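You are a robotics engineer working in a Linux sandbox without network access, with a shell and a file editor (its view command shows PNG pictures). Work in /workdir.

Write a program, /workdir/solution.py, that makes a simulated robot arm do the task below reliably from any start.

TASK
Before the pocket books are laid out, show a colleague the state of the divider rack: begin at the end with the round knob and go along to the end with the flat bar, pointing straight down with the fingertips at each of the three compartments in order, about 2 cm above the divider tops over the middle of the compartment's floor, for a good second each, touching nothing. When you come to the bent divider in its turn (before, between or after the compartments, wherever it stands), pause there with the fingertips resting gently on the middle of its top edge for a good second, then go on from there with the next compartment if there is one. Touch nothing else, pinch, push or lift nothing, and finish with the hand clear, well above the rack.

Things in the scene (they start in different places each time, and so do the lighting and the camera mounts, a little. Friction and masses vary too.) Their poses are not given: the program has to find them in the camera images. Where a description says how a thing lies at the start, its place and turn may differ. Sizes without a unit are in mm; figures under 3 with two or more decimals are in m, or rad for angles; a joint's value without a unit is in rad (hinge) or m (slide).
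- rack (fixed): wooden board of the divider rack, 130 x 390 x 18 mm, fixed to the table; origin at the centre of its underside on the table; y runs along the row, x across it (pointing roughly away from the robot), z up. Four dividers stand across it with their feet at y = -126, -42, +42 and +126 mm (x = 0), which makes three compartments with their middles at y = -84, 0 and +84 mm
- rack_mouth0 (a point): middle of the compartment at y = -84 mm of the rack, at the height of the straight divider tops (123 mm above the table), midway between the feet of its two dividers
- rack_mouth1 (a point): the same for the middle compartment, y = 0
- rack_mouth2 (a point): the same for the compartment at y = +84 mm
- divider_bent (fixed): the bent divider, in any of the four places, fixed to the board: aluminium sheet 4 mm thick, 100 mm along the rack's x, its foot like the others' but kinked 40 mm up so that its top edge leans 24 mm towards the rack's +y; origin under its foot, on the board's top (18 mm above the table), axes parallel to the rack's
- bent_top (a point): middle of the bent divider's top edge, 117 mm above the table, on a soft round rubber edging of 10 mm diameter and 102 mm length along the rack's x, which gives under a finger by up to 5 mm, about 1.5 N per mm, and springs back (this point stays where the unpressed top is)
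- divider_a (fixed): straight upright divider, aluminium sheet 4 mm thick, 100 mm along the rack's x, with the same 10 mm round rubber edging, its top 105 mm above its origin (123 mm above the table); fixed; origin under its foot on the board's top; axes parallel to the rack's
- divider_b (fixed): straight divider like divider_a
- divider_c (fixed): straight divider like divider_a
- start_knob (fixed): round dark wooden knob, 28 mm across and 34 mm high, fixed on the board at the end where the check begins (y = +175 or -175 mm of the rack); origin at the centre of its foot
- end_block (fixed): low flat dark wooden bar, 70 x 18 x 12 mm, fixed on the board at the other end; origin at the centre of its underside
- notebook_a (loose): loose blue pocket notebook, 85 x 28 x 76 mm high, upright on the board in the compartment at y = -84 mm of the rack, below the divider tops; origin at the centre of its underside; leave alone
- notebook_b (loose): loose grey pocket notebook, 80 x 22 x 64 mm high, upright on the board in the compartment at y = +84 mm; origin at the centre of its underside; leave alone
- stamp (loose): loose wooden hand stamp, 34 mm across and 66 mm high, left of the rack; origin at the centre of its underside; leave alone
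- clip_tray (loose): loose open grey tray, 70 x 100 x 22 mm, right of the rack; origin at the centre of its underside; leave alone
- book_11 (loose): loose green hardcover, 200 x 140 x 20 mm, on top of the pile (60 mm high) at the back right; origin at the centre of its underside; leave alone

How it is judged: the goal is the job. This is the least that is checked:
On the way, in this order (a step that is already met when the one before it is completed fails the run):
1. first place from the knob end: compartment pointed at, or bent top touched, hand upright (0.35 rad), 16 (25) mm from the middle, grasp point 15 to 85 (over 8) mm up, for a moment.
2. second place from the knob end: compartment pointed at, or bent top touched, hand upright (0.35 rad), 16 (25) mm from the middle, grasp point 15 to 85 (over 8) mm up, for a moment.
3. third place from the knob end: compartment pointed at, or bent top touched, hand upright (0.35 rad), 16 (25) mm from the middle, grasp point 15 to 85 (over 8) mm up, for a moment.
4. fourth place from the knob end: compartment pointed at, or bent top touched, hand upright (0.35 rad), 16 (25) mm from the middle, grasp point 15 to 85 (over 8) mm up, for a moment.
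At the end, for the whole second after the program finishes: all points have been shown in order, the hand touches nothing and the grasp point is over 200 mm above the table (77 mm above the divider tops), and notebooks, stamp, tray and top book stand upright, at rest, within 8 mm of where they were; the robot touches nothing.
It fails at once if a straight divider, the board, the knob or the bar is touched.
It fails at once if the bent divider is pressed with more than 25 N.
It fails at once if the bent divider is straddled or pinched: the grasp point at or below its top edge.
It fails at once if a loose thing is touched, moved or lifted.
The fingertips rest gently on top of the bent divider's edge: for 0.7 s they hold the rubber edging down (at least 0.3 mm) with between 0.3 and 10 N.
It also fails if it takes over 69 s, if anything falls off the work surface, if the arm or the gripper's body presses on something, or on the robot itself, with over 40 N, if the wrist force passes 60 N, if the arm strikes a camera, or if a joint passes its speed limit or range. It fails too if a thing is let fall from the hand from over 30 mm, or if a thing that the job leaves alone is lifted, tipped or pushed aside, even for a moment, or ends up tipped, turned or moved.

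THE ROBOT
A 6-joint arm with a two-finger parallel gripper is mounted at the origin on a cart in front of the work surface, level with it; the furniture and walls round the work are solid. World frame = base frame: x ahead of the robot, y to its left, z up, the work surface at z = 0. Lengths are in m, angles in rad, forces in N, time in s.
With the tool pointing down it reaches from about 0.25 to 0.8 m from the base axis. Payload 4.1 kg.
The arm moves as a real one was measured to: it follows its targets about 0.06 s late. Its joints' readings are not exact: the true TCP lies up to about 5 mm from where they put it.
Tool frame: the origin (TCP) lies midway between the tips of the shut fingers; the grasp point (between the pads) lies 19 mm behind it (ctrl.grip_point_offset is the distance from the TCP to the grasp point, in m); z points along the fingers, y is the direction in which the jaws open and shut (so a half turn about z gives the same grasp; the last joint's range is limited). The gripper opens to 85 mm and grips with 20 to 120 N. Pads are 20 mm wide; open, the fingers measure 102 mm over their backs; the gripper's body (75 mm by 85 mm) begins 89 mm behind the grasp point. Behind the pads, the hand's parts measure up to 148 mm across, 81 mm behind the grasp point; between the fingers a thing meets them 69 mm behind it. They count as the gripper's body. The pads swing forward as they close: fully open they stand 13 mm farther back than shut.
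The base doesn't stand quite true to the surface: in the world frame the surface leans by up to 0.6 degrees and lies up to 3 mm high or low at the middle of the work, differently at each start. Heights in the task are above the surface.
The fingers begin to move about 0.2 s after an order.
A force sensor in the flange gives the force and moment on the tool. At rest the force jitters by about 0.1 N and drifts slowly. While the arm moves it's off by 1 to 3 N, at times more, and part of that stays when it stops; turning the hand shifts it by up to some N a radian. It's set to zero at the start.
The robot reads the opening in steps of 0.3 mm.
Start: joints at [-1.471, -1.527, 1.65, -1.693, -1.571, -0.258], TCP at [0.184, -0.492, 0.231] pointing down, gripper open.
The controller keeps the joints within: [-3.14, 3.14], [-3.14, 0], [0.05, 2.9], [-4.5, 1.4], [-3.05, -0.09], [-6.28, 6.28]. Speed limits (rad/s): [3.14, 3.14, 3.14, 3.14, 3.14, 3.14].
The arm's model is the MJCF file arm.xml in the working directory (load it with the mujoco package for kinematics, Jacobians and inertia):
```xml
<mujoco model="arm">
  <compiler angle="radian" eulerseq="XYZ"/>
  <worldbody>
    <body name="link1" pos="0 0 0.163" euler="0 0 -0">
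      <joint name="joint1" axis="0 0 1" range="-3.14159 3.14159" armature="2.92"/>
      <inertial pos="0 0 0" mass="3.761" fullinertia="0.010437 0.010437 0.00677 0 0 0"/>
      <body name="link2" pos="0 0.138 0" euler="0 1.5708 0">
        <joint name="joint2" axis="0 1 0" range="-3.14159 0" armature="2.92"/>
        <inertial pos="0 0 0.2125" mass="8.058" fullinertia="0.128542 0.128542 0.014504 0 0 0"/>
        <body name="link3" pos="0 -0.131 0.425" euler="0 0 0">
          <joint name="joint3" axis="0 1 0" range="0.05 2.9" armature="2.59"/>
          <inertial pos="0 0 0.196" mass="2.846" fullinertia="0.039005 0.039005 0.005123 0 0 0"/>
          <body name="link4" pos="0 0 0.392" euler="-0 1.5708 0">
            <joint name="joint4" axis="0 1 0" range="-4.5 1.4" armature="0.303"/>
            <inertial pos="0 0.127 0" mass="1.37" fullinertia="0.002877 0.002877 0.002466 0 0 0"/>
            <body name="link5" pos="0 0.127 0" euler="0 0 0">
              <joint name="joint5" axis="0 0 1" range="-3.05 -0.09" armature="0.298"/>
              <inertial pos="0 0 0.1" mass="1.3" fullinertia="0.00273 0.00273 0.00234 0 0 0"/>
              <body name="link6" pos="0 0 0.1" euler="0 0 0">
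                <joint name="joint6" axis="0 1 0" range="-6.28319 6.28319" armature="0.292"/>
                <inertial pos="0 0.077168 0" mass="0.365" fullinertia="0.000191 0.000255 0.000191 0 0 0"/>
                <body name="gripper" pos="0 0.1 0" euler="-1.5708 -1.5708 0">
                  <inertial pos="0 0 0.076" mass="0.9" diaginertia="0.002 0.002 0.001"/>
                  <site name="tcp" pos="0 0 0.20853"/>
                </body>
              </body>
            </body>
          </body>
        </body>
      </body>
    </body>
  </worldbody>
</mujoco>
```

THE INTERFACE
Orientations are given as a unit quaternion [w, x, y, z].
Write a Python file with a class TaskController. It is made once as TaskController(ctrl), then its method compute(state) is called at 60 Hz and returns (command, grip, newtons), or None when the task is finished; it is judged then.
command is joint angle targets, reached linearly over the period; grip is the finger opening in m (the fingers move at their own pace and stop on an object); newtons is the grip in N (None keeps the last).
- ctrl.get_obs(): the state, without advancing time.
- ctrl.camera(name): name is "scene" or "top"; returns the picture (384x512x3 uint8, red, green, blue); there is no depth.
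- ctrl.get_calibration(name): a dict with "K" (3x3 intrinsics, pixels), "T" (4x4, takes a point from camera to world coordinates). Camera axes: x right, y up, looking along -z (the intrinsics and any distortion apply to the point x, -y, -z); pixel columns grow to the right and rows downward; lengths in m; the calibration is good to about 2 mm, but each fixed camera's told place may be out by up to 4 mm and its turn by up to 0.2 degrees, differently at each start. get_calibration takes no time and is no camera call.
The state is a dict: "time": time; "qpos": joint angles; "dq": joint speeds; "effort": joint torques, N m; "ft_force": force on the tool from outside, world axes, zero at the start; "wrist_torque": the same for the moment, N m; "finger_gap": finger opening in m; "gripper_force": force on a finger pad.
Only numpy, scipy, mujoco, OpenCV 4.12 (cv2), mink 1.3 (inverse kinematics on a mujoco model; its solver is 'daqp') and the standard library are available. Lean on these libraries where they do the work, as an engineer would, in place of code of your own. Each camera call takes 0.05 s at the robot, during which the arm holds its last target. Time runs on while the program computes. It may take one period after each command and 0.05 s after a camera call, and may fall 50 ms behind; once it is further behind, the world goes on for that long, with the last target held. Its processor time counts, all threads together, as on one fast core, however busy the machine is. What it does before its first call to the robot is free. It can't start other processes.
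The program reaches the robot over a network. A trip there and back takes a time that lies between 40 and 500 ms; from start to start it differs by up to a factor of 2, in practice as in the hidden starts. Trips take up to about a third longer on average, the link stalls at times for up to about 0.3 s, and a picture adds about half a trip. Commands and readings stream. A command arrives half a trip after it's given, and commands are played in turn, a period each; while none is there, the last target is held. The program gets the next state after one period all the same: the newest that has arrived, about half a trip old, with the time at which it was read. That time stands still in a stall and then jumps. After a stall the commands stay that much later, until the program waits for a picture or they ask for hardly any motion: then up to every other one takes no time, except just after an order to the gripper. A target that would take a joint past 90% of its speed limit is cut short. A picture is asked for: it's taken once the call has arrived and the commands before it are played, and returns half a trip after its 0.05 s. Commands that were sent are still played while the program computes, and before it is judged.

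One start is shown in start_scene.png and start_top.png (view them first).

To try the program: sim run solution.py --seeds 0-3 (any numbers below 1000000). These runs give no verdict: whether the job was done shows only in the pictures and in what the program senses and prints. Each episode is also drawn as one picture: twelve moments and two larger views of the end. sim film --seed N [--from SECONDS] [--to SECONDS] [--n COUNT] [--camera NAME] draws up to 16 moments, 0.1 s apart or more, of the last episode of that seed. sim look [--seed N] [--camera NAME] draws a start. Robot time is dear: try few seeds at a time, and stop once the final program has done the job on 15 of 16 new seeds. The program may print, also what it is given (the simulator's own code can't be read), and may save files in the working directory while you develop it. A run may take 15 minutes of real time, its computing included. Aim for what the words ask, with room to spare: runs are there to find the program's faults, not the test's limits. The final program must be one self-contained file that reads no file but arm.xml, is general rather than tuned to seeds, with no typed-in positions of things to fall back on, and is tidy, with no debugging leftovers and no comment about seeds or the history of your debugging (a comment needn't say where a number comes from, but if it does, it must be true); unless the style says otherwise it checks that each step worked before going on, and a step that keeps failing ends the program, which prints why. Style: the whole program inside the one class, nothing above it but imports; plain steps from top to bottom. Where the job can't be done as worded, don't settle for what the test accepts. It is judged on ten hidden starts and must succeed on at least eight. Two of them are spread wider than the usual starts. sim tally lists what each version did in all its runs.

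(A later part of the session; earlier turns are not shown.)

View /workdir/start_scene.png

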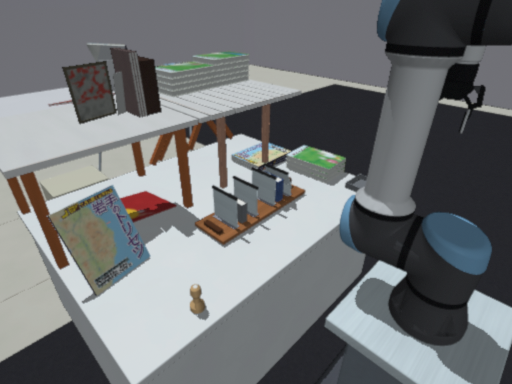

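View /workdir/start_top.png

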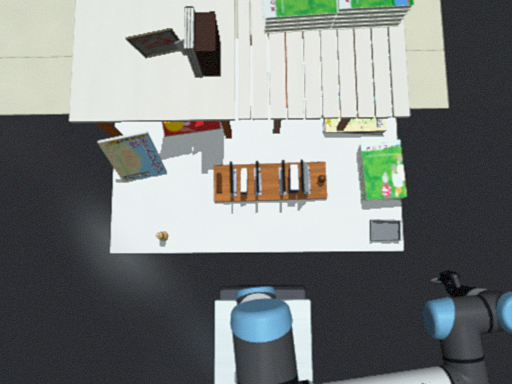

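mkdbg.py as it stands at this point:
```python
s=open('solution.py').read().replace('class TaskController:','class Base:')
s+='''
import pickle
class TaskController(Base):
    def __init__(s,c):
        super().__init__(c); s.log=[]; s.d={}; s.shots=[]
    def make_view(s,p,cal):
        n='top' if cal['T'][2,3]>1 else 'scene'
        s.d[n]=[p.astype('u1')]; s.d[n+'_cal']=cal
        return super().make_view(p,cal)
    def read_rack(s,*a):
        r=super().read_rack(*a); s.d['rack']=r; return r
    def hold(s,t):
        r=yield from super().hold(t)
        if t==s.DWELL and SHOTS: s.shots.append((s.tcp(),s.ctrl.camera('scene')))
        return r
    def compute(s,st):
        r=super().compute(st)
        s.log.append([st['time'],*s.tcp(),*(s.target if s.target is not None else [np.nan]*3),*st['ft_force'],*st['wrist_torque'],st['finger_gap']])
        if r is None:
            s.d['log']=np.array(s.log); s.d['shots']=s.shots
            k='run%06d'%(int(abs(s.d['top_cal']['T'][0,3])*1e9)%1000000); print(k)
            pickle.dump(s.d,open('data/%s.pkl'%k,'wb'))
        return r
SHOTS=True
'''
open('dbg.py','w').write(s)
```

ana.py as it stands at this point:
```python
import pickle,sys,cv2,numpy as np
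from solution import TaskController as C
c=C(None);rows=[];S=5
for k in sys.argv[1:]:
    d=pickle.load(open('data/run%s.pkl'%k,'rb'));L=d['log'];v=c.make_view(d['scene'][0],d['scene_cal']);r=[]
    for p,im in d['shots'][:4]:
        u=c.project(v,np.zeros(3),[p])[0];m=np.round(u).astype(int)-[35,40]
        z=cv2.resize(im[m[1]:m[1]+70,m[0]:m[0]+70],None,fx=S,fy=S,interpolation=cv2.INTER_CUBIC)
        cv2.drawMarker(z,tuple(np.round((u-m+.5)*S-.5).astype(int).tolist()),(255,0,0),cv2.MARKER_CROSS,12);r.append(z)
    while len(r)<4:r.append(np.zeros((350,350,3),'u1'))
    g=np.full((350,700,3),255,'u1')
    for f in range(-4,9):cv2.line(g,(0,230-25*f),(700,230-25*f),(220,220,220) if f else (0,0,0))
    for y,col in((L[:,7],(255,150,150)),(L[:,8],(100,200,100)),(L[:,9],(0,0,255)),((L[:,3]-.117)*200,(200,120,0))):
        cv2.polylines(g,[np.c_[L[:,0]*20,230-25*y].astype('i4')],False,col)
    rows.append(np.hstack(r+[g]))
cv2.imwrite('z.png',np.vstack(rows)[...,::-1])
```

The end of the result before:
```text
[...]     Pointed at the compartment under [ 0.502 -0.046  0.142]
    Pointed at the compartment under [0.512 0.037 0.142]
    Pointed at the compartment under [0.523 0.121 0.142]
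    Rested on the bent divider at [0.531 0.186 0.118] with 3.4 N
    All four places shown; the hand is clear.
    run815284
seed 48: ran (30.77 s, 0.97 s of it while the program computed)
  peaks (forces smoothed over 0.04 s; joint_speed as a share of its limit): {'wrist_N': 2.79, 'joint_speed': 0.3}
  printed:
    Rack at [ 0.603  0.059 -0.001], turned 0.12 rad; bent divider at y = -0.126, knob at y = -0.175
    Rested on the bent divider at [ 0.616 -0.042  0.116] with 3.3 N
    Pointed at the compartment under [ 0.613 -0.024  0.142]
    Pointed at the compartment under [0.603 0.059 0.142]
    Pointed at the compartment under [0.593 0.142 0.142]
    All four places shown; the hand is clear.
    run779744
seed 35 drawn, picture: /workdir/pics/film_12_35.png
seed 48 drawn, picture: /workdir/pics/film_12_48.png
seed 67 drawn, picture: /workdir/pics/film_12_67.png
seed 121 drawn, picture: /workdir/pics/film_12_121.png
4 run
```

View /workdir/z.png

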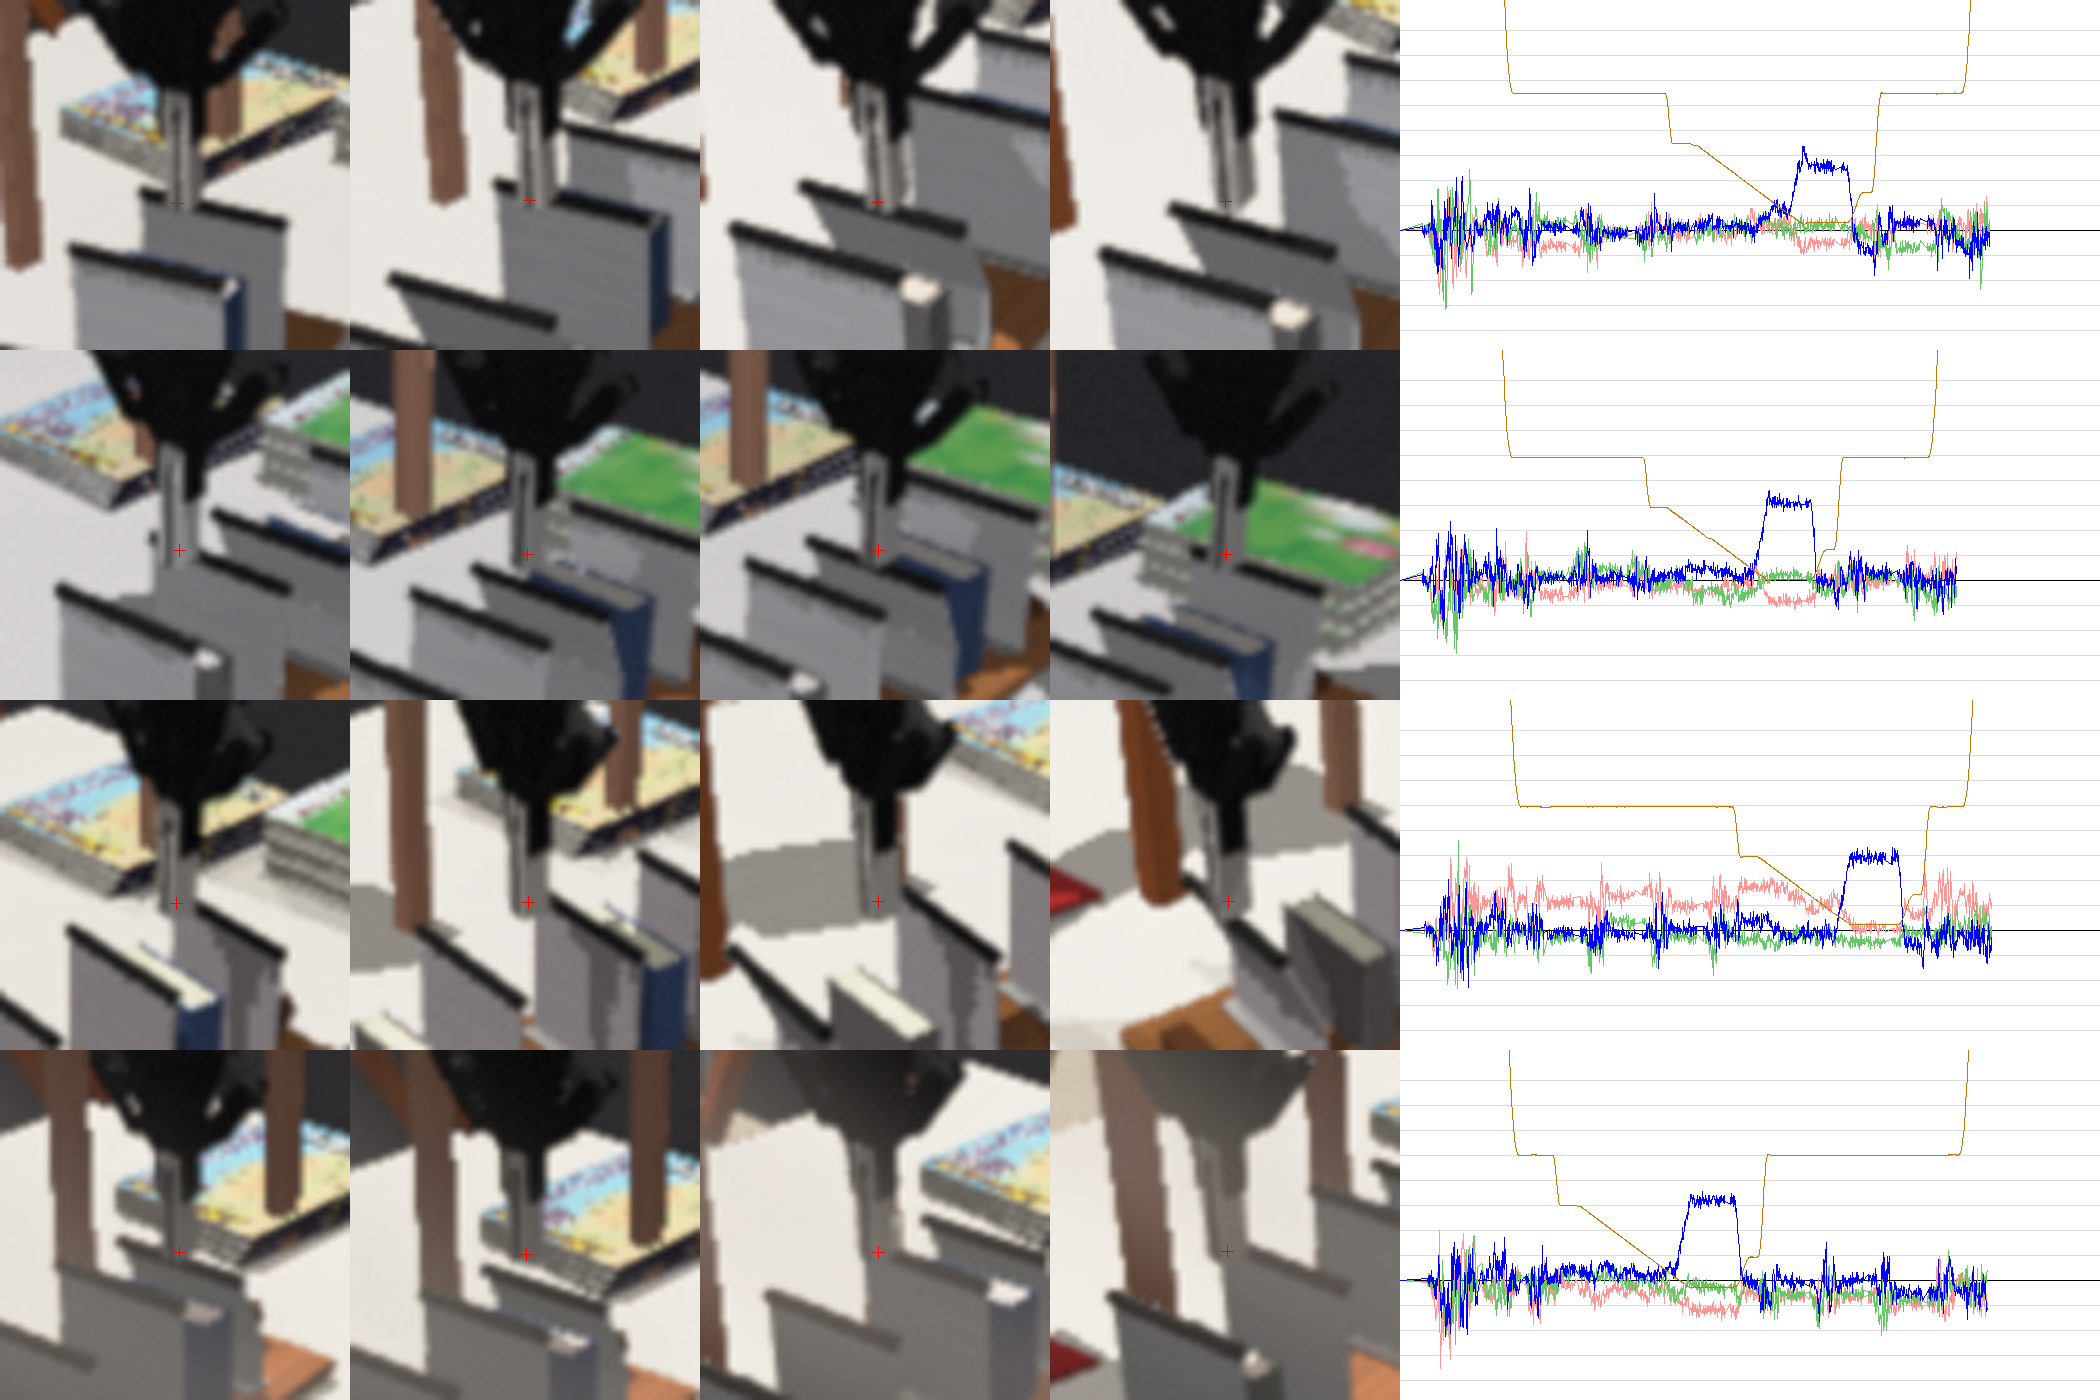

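```bash
cd /workdir; sed -i 's/POINT_HEIGHT = 0.020 .*/POINT_HEIGHT = 0.023        # 2 cm above the divider tops, plus 3 mm as the fingertips run low/' solution.py
sim run solution.py --seeds 1000-1007 | tee f1.txt | grep -v -e Pointed -e drawn
```

```text
seed 1000: ran (30.88 s, 0.67 s of it while the program computed)
  peaks (forces smoothed over 0.04 s; joint_speed as a share of its limit): {'wrist_N': 2.92, 'joint_speed': 0.33}
  printed:
    Rack at [ 0.517 -0.055  0.   ], turned -0.18 rad; bent divider at y = +0.042, knob at y = +0.175
    Rested on the bent divider at [0.528 0.01  0.115] with 2.7 N
    All four places shown; the hand is clear.
seed 1001: ran (29.25 s, 0.72 s of it while the program computed)
  peaks (forces smoothed over 0.04 s; joint_speed as a share of its limit): {'wrist_N': 5.54, 'joint_speed': 0.29}
  printed:
    Rack at [ 0.558 -0.093 -0.002], turned 0.21 rad; bent divider at y = -0.126, knob at y = +0.175
    Rested on the bent divider at [ 0.579 -0.193  0.115] with 2.8 N
    All four places shown; the hand is clear.
seed 1002: ran (28.66 s, 0.7 s of it while the program computed)
  peaks (forces smoothed over 0.04 s; joint_speed as a share of its limit): {'wrist_N': 3.44, 'joint_speed': 0.3}
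  printed:
    Rack at [ 0.468  0.008 -0.001], turned -0.06 rad; bent divider at y = +0.042, knob at y = -0.175
    Rested on the bent divider at [0.472 0.074 0.117] with 3.5 N
    All four places shown; the hand is clear.
seed 1003: ran (28.89 s, 0.42 s of it while the program computed)
  peaks (forces smoothed over 0.04 s; joint_speed as a share of its limit): {'wrist_N': 2.82, 'joint_speed': 0.25}
  printed:
    Rack at [ 0.43 -0.1  -0.  ], turned 0.09 rad; bent divider at y = -0.126, knob at y = -0.175
    Rested on the bent divider at [ 0.44  -0.202  0.117] with 3.4 N
    All four places shown; the hand is clear.
seed 1004: ran (30.02 s, 0.45 s of it while the program computed)
  peaks (forces smoothed over 0.04 s; joint_speed as a share of its limit): {'wrist_N': 3.48, 'joint_speed': 0.28}
  printed:
    Rack at [ 0.455 -0.095 -0.001], turned -0.08 rad; bent divider at y = +0.126, knob at y = -0.175
    Rested on the bent divider at [0.467 0.054 0.116] with 3.8 N
    All four places shown; the hand is clear.
seed 1005: ran (30.47 s, 0.73 s of it while the program computed)
  peaks (forces smoothed over 0.04 s; joint_speed as a share of its limit): {'wrist_N': 3.09, 'joint_speed': 0.28}
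  printed:
    Rack at [ 0.511 -0.014 -0.   ], turned 0.08 rad; bent divider at y = -0.126, knob at y = -0.175
    Rested on the bent divider at [ 0.519 -0.116  0.114] with 3.6 N
    All four places shown; the hand is clear.
seed 1006: ran (29.12 s, 0.53 s of it while the program computed)
  peaks (forces smoothed over 0.04 s; joint_speed as a share of its limit): {'wrist_N': 2.18, 'joint_speed': 0.3}
  printed:
    Rack at [ 0.531 -0.036 -0.   ], turned -0.16 rad; bent divider at y = -0.126, knob at y = -0.175
    Rested on the bent divider at [ 0.515 -0.136  0.117] with 2.8 N
    All four places shown; the hand is clear.
seed 1007: ran (29.15 s, 0.7 s of it while the program computed)
  peaks (forces smoothed over 0.04 s; joint_speed as a share of its limit): {'wrist_N': 2.47, 'joint_speed': 0.32}
  printed:
    Rack at [ 0.538  0.062 -0.001], turned -0.18 rad; bent divider at y = -0.126, knob at y = -0.175
    Rested on the bent divider at [ 0.52  -0.038  0.116] with 3.4 N
    All four places shown; the hand is clear.
8 run
```

```bash
cd /workdir; sim run solution.py --seeds 1008-1015 | tee f2.txt | grep -v -e Pointed -e drawn; cat f1.txt f2.txt | grep -c Pointed
cat > chk.py <<'E'
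import re,subprocess,cv2,numpy as np
t=open('f1.txt').read()+open('f2.txt').read();T=[]
for s,x,y,b,k in re.findall(r'seed (\d+): ran.*?Rack at \[\s*(\S+)\s+(\S+).*?divider at y = (\S+), knob at y = (\S+)',t,re.S):
    p=subprocess.check_output(['sim','look','--seed',s,'--camera','top'],text=True).split()[-1]
    u,v=int(262-float(y)*290),int(190-(float(x)-.52)*290)
    im=cv2.resize(cv2.imread(p)[v-45:v+45,u-80:u+80],None,fx=3,fy=3,interpolation=cv2.INTER_CUBIC)
    n={'+0.126':1,'+0.042':2,'-0.042':3,'-0.126':4}[b]
    cv2.putText(im,f"{s} knob {'L' if k[0]=='+' else 'R'} bent #{n} from left",(5,20),0,.7,(0,0,255),2);T.append(im)
cv2.imwrite('z.png',np.vstack([np.hstack(T[i:i+4]) for i in range(0,16,4)]))
E
python3 chk.py; grep drawn f1.txt | head -3
```

View /workdir/z.png

```text
seed 1008: ran (28.55 s, 1.02 s of it while the program computed)
  peaks (forces smoothed over 0.04 s; joint_speed as a share of its limit): {'wrist_N': 4.88, 'joint_speed': 0.26}
  printed:
    Rack at [ 0.483  0.003 -0.   ], turned 0.29 rad; bent divider at y = -0.126, knob at y = -0.175
    Rested on the bent divider at [ 0.511 -0.095  0.119] with 2.8 N
    All four places shown; the hand is clear.
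seed 1009: ran (29.52 s, 0.62 s of it while the program computed)
  peaks (forces smoothed over 0.04 s; joint_speed as a share of its limit): {'wrist_N': 2.15, 'joint_speed': 0.34}
  printed:
    Rack at [ 0.458  0.061 -0.   ], turned -0.14 rad; bent divider at y = +0.042, knob at y = +0.175
    Rested on the bent divider at [0.467 0.127 0.118] with 2.9 N
    All four places shown; the hand is clear.
seed 1010: ran (28.26 s, 1.25 s of it while the program computed)
  peaks (forces smoothed over 0.04 s; joint_speed as a share of its limit): {'wrist_N': 3.01, 'joint_speed': 0.28}
  printed:
    Rack at [ 0.55  -0.104 -0.   ], turned 0.29 rad; bent divider at y = -0.042, knob at y = +0.175
    Rested on the bent divider at [ 0.555 -0.122  0.119] with 3.3 N
    All four places shown; the hand is clear.
seed 1011: ran (30.74 s, 1.13 s of it while the program computed)
  peaks (forces smoothed over 0.04 s; joint_speed as a share of its limit): {'wrist_N': 3.01, 'joint_speed': 0.35}
  printed:
    Rack at [ 0.48   0.038 -0.001], turned -0.25 rad; bent divider at y = +0.126, knob at y = +0.175
    Rested on the bent divider at [0.518 0.183 0.119] with 3.5 N
    All four places shown; the hand is clear.
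seed 1012: ran (27.89 s, 0.74 s of it while the program computed)
  peaks (forces smoothed over 0.04 s; joint_speed as a share of its limit): {'wrist_N': 2.48, 'joint_speed': 0.3}
  printed:
    Rack at [ 0.52  -0.059 -0.   ], turned 0.22 rad; bent divider at y = -0.126, knob at y = +0.175
    Rested on the bent divider at [ 0.542 -0.158  0.121] with 3.0 N
    All four places shown; the hand is clear.
seed 1013: ran (29.63 s, 0.7 s of it while the program computed)
  peaks (forces smoothed over 0.04 s; joint_speed as a share of its limit): {'wrist_N': 2.46, 'joint_speed': 0.3}
  printed:
    Rack at [ 0.509  0.02  -0.001], turned -0.03 rad; bent divider at y = +0.042, knob at y = -0.175
    Rested on the bent divider at [0.511 0.086 0.116] with 3.2 N
    All four places shown; the hand is clear.
seed 1014: ran (29.83 s, 0.87 s of it while the program computed)
  peaks (forces smoothed over 0.04 s; joint_speed as a share of its limit): {'wrist_N': 2.41, 'joint_speed': 0.31}
  printed:
    Rack at [ 0.443  0.061 -0.   ], turned 0.30 rad; bent divider at y = +0.042, knob at y = +0.175
    Rested on the bent divider at [0.424 0.124 0.115] with 2.5 N
    All four places shown; the hand is clear.
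seed 1015: ran (30.42 s, 0.59 s of it while the program computed)
  peaks (forces smoothed over 0.04 s; joint_speed as a share of its limit): {'wrist_N': 2.57, 'joint_speed': 0.33}
  printed:
    Rack at [ 0.546 -0.083 -0.   ], turned -0.25 rad; bent divider at y = -0.126, knob at y = +0.175
    Rested on the bent divider at [ 0.521 -0.182  0.118] with 3.2 N
    All four places shown; the hand is clear.
8 run
48
seed 1000 drawn, picture: /workdir/pics/film_20_1000.png
seed 1001 drawn, picture: /workdir/pics/film_20_1001.png
seed 1002 drawn, picture: /workdir/pics/film_20_1002.png
```

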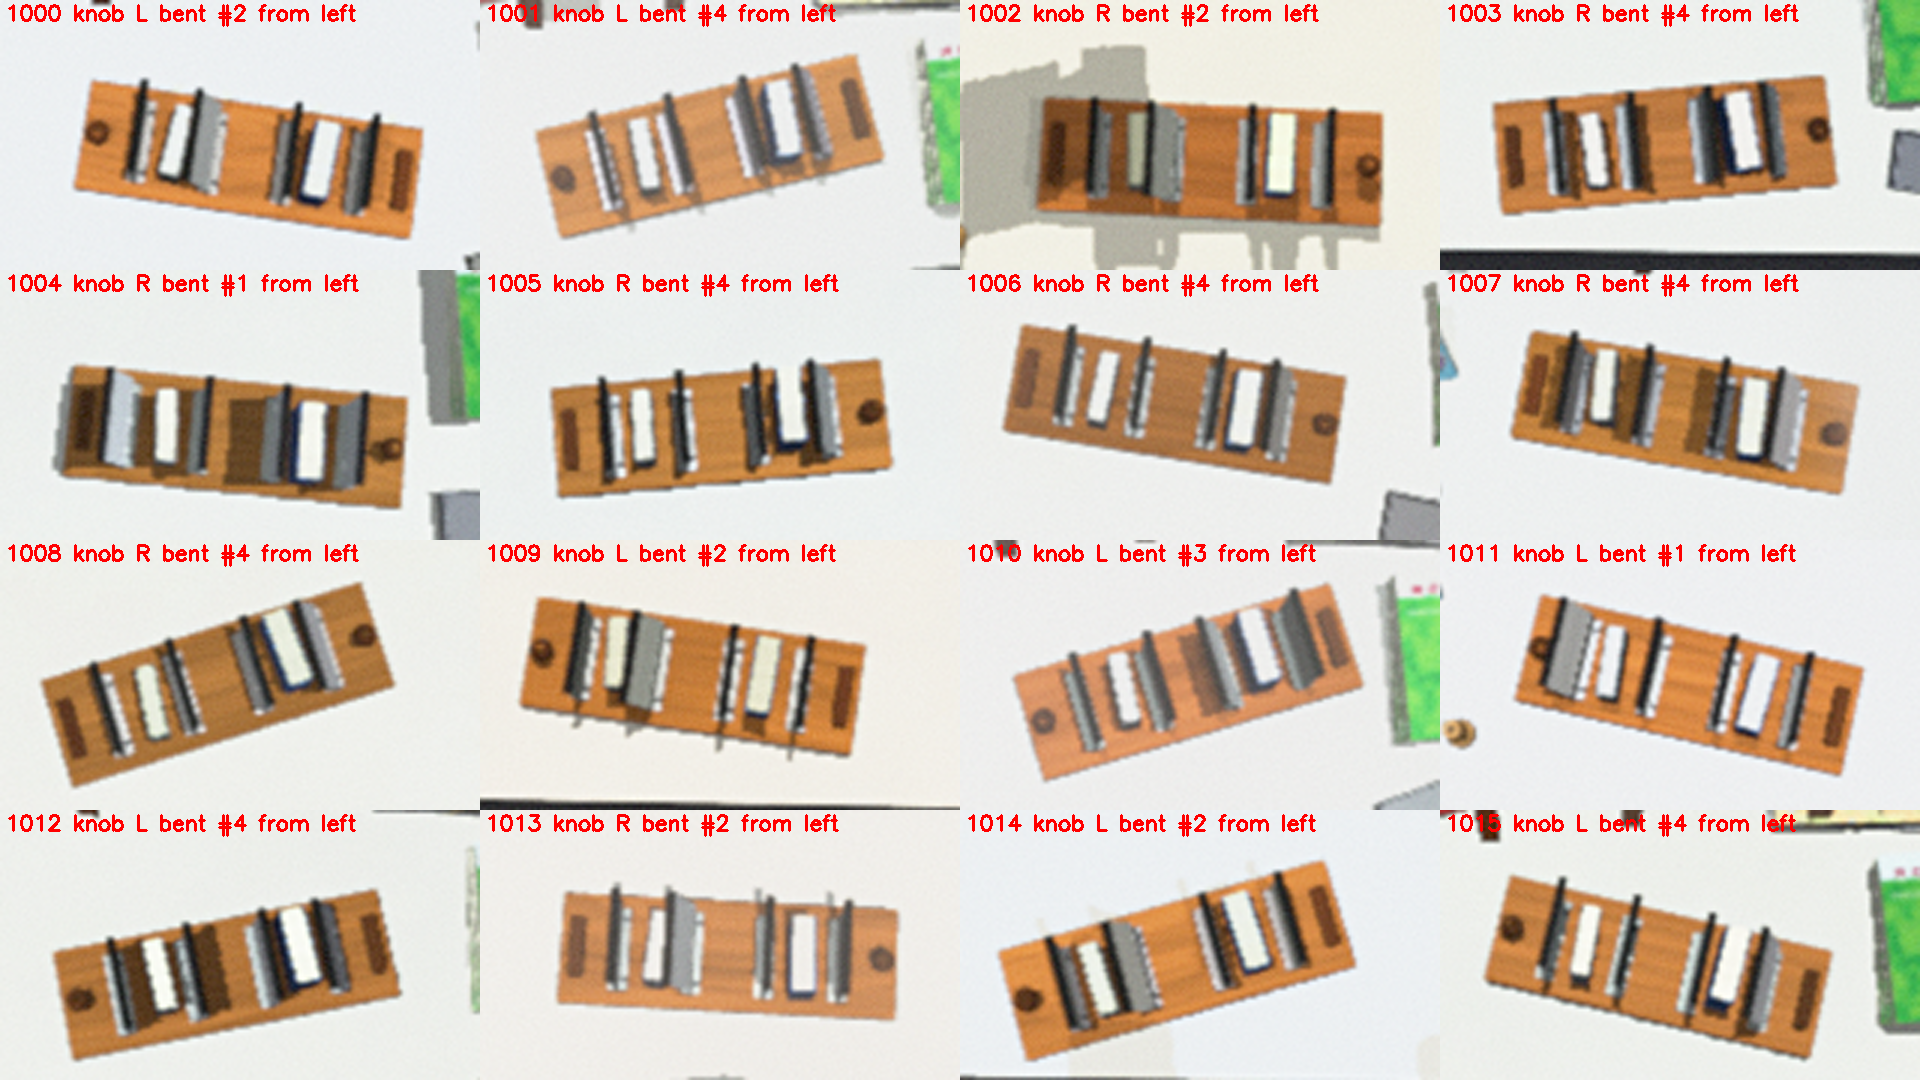

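```bash
cd /workdir; python3 mkdbg.py; sed -i 's/^SHOTS=True/SHOTS=False/' dbg.py; sim run dbg.py --seeds 1001,1008 | tee out.txt | grep -e seed -e peaks; python3 ana.py $(grep -oP 'run\K\d{6}' out.txt)
python3 - <<'E'
import pickle,re,numpy as np
for k in re.findall(r'run(\d{6})',open('out.txt').read()):
    L=pickle.load(open(f'data/run{k}.pkl','rb'))['log'];f=np.linalg.norm(L[:,7:10],axis=1)
    print(L[np.argsort(-f)[:4]][:,[0,1,2,3,7,8,9]].round(3))
E
```

View /workdir/z.png

View /workdir/pics/film_20_1001.png

```text
seed 1001: ran (29.0 s, 0.44 s of it while the program computed)
  peaks (forces smoothed over 0.04 s; joint_speed as a share of its limit): {'wrist_N': 5.39, 'joint_speed': 0.29}
seed 1008: ran (27.72 s, 0.57 s of it while the program computed)
  peaks (forces smoothed over 0.04 s; joint_speed as a share of its limit): {'wrist_N': 2.36, 'joint_speed': 0.26}
seed 1001 drawn, picture: /workdir/pics/film_30_1001.png
seed 1008 drawn, picture: /workdir/pics/film_30_1008.png
[[ 2.617  0.427 -0.232  0.243 -2.994 -9.87   0.555]
 [ 2.633  0.428 -0.23   0.243 -2.503 -8.938  0.103]
 [ 2.65   0.429 -0.227  0.243 -2.001 -7.297 -0.034]
 [ 2.683  0.433 -0.217  0.243  1.464 -4.504  0.715]]
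[[ 3.125  0.432 -0.14   0.249 -0.277 -3.105 -0.69 ]
 [14.133  0.511 -0.095  0.12  -0.287  1.033  2.771]
 [12.583  0.511 -0.095  0.119 -0.143  0.99   2.784]
 [13.917  0.511 -0.095  0.119 -0.184  1.084  2.729]]
```

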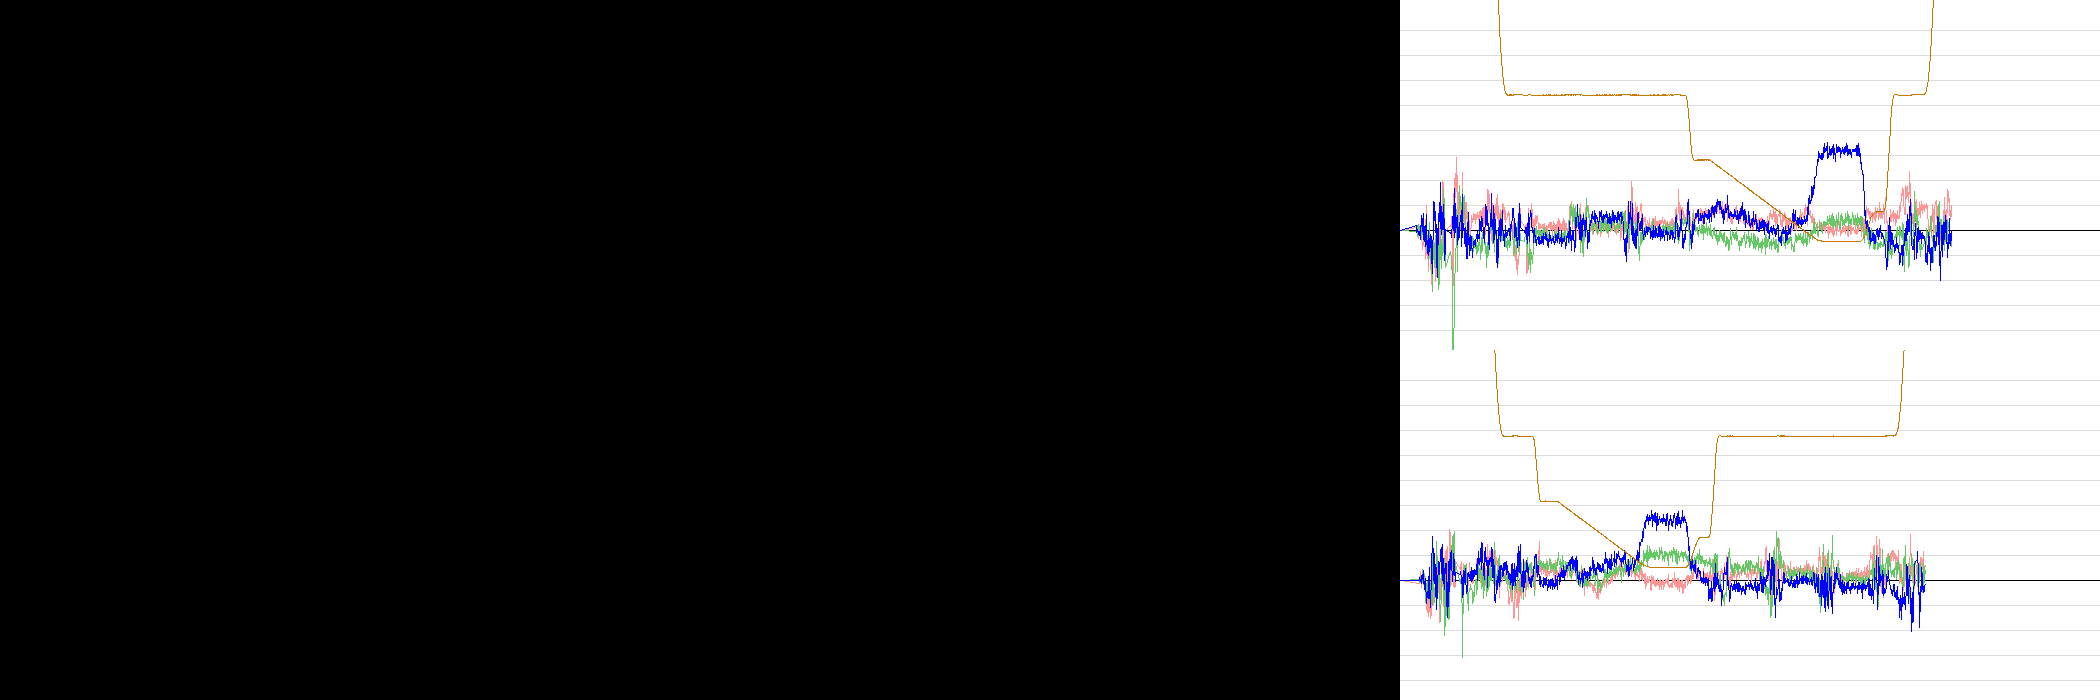

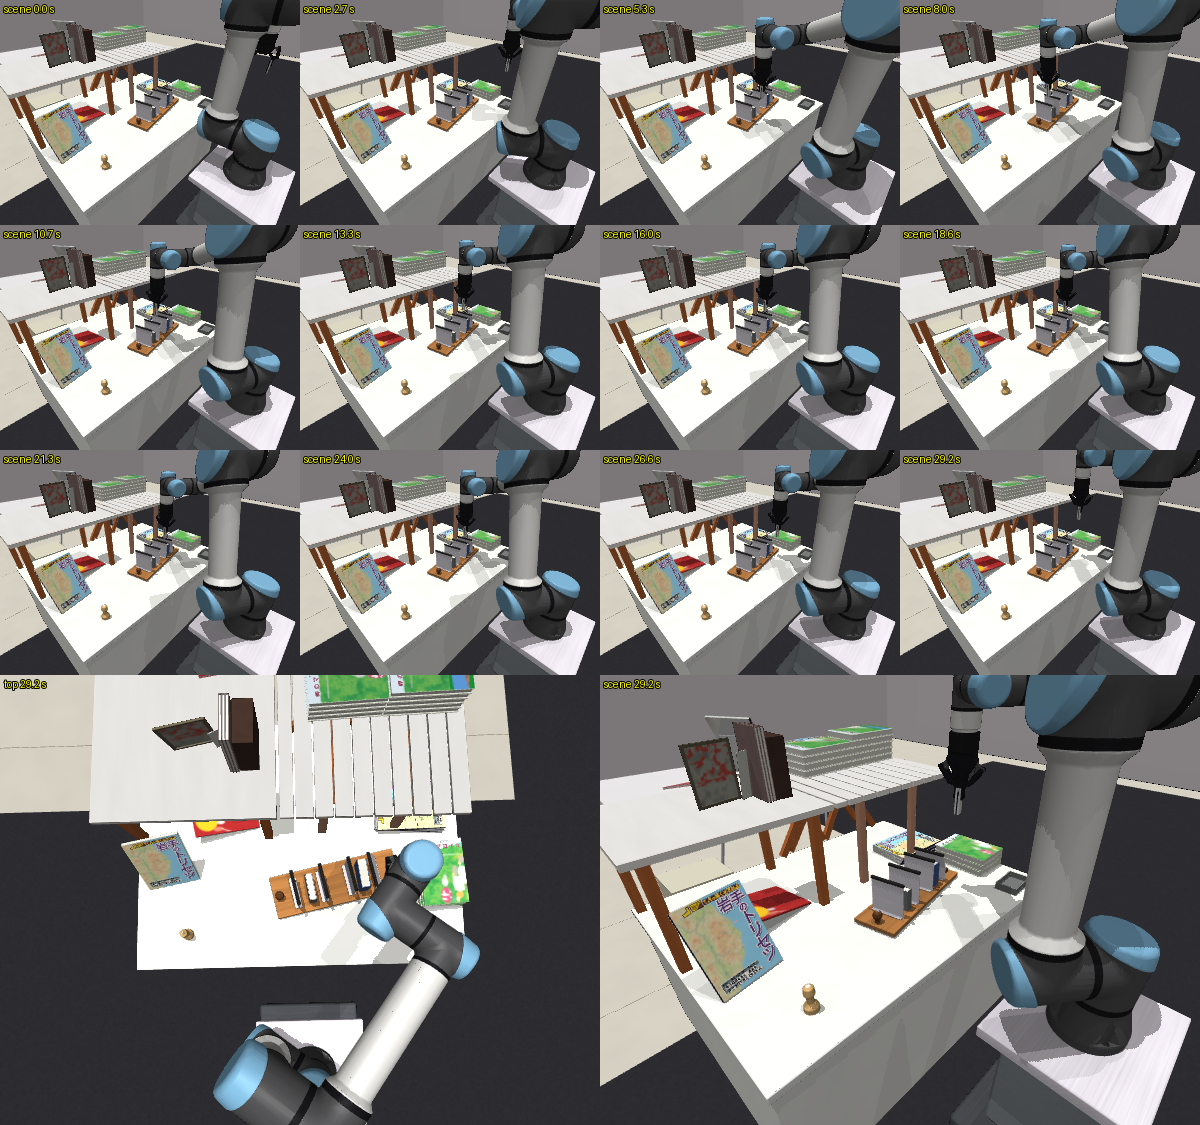

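```bash
cd /workdir; grep -n -i -e dbg -e seed -e pickle solution.py; sed -n 1,105p solution.py; sim tally; mkdir -p dev; mv ana.py chk.py dbg.py dev_solution.py grab.py mkdbg.py off*.py z*.p* *.txt data dev/; ls
```

```text
import cv2
import mink
import mujoco
import numpy as np
from scipy.ndimage import gaussian_filter, map_coordinates
from scipy.optimize import minimize
from scipy.spatial.transform import Rotation


class TaskController:
    """Shows the rack's compartments and its bent divider in turn, from the knob to the bar."""

    DT = 1 / 60

    # The rack, in its own frame (m).
    BOARD_HALF = np.array([0.065, 0.195])
    BOARD_TOP = 0.018
    DIVIDER_Y = (-0.126, -0.042, 0.042, 0.126)
    COMPARTMENT_Y = (-0.084, 0.0, 0.084)
    STRAIGHT_TOP = 0.123
    BENT_TOP = 0.117
    BENT_LEAN = 0.024
    EDGING_RADIUS = 0.005
    EDGING_STIFFNESS = 1500.0   # N/m
    END_Y = 0.175

    # The motions.
    POINT_HEIGHT = 0.023        # 2 cm above the divider tops, plus 3 mm as the fingertips run low
    STAND_OFF = 0.080           # the hand goes up and down this far in front of the row
    CLEAR_HEIGHT = 0.250
    DWELL = 1.3                 # s
    TOUCH_ABOVE = 0.016         # the bent top is felt for from this far above its seen height
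    TOUCH_BELOW = 0.011         # to this far below it
    TOUCH_SPEED = 0.003         # m/s
    REST_FORCE = 3.0            # N
    FORCE_LIMIT = 20.0          # N

    class Failure(Exception):
        """A step did not work."""

    def __init__(self, ctrl):
        self.ctrl = ctrl
        self.model = mujoco.MjModel.from_xml_path("arm.xml")
        self.ik = mink.Configuration(self.model)
        self.fk = mink.Configuration(self.model)
        self.ik_task = mink.FrameTask("tcp", "site", position_cost=1.0, orientation_cost=0.3)
        self.ik_limits = [mink.ConfigurationLimit(self.model)]
        self.state = None
        self.command = None     # the last joint targets
        self.target = None      # the last TCP target
        self.hand = None        # the hand's orientation over the rack
        self.steps = self.job()

    def compute(self, state):
        self.state = state
        if self.command is None:
            self.command = np.array(state["qpos"])
        try:
            if np.linalg.norm(state["ft_force"]) > self.FORCE_LIMIT:
                raise self.Failure("the hand ran into something")
            next(self.steps)
        except StopIteration:
            return None
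        except self.Failure as reason:
            print(f"Stopped: {reason}")
            return None
        return self.command, 0.0, 20.0      # the fingers stay lightly shut, as a pointer

    # ------------------------------------------------------------------ the job

    def job(self):
        # 1. Find the rack, its bent divider and its knob end.
        origin, yaw, bent, knob_side = self.look()
        axes = Rotation.from_euler("z", yaw).as_matrix()

        # 2. List the four places in order from the knob.
        height = self.STRAIGHT_TOP + self.POINT_HEIGHT
        places = [(y, False) for y in self.COMPARTMENT_Y]
        places.append((self.DIVIDER_Y[bent] + self.BENT_LEAN, True))
        places.sort(reverse=knob_side > 0)
        route = [(origin + axes @ [0, y, height], is_bent) for y, is_bent in places]

        # 3. Come down in front of the first place: a shelf overhangs the far side of the table.
        self.hand = self.pointing_down(axes[:, 0])
        front = -self.STAND_OFF * axes[:, 0]
        up = np.array([0, 0, self.CLEAR_HEIGHT - height])
        yield from self.swing_to(route[0][0] + front + up)
        if self.state["finger_gap"] > 0.003:
            raise self.Failure("the fingers did not shut")
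        yield from self.move_to(route[0][0] + front)

        # 4. Show each place.
        for point, is_bent in route:
            yield from self.move_to(point)
            if is_bent:
                yield from self.rest_on_edge(origin[2] + self.BENT_TOP)
                yield from self.move_to(point)
            else:
                yield from self.hold(self.DWELL)
                print(f"Pointed at the compartment under {self.tcp().round(3)}")

        # 5. Leave by the front and finish well above the rack.
        yield from self.move_to(route[-1][0] + front)
        yield from self.move_to(route[-1][0] + front + up)
        print("All four places shown; the hand is clear.")
version 1, grab.py: 2 runs, on seeds 0-1; peak wrist force 0 N, highest fall 0 mm, largest shift of a thing to be left alone 0 mm
version 2, grab.py: 4 runs, on seeds 4,11,14,17; peak wrist force 0 N, highest fall 0 mm, largest shift of a thing to be left alone 0 mm
version 3, dbg.py: 2 runs, on seeds 0,4; peak wrist force 3 N, highest fall 0 mm, largest shift of a thing to be left alone 0 mm
version 4, dbg.py: 4 runs, on seeds 35,48,67,121; peak wrist force 3 N, highest fall 0 mm, largest shift of a thing to be left alone 0 mm
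version 5, solution.py as it stands: 16 runs, on seeds 1000-1015; peak wrist force 6 N, highest fall 0 mm, largest shift of a thing to be left alone 0 mm
version 6, dbg.py: 2 runs, on seeds 1001,1008; peak wrist force 5 N, highest fall 0 mm, largest shift of a thing to be left alone 0 mm
arm.xml
dev
pics
solution.py
start_scene.png
start_top.png
```

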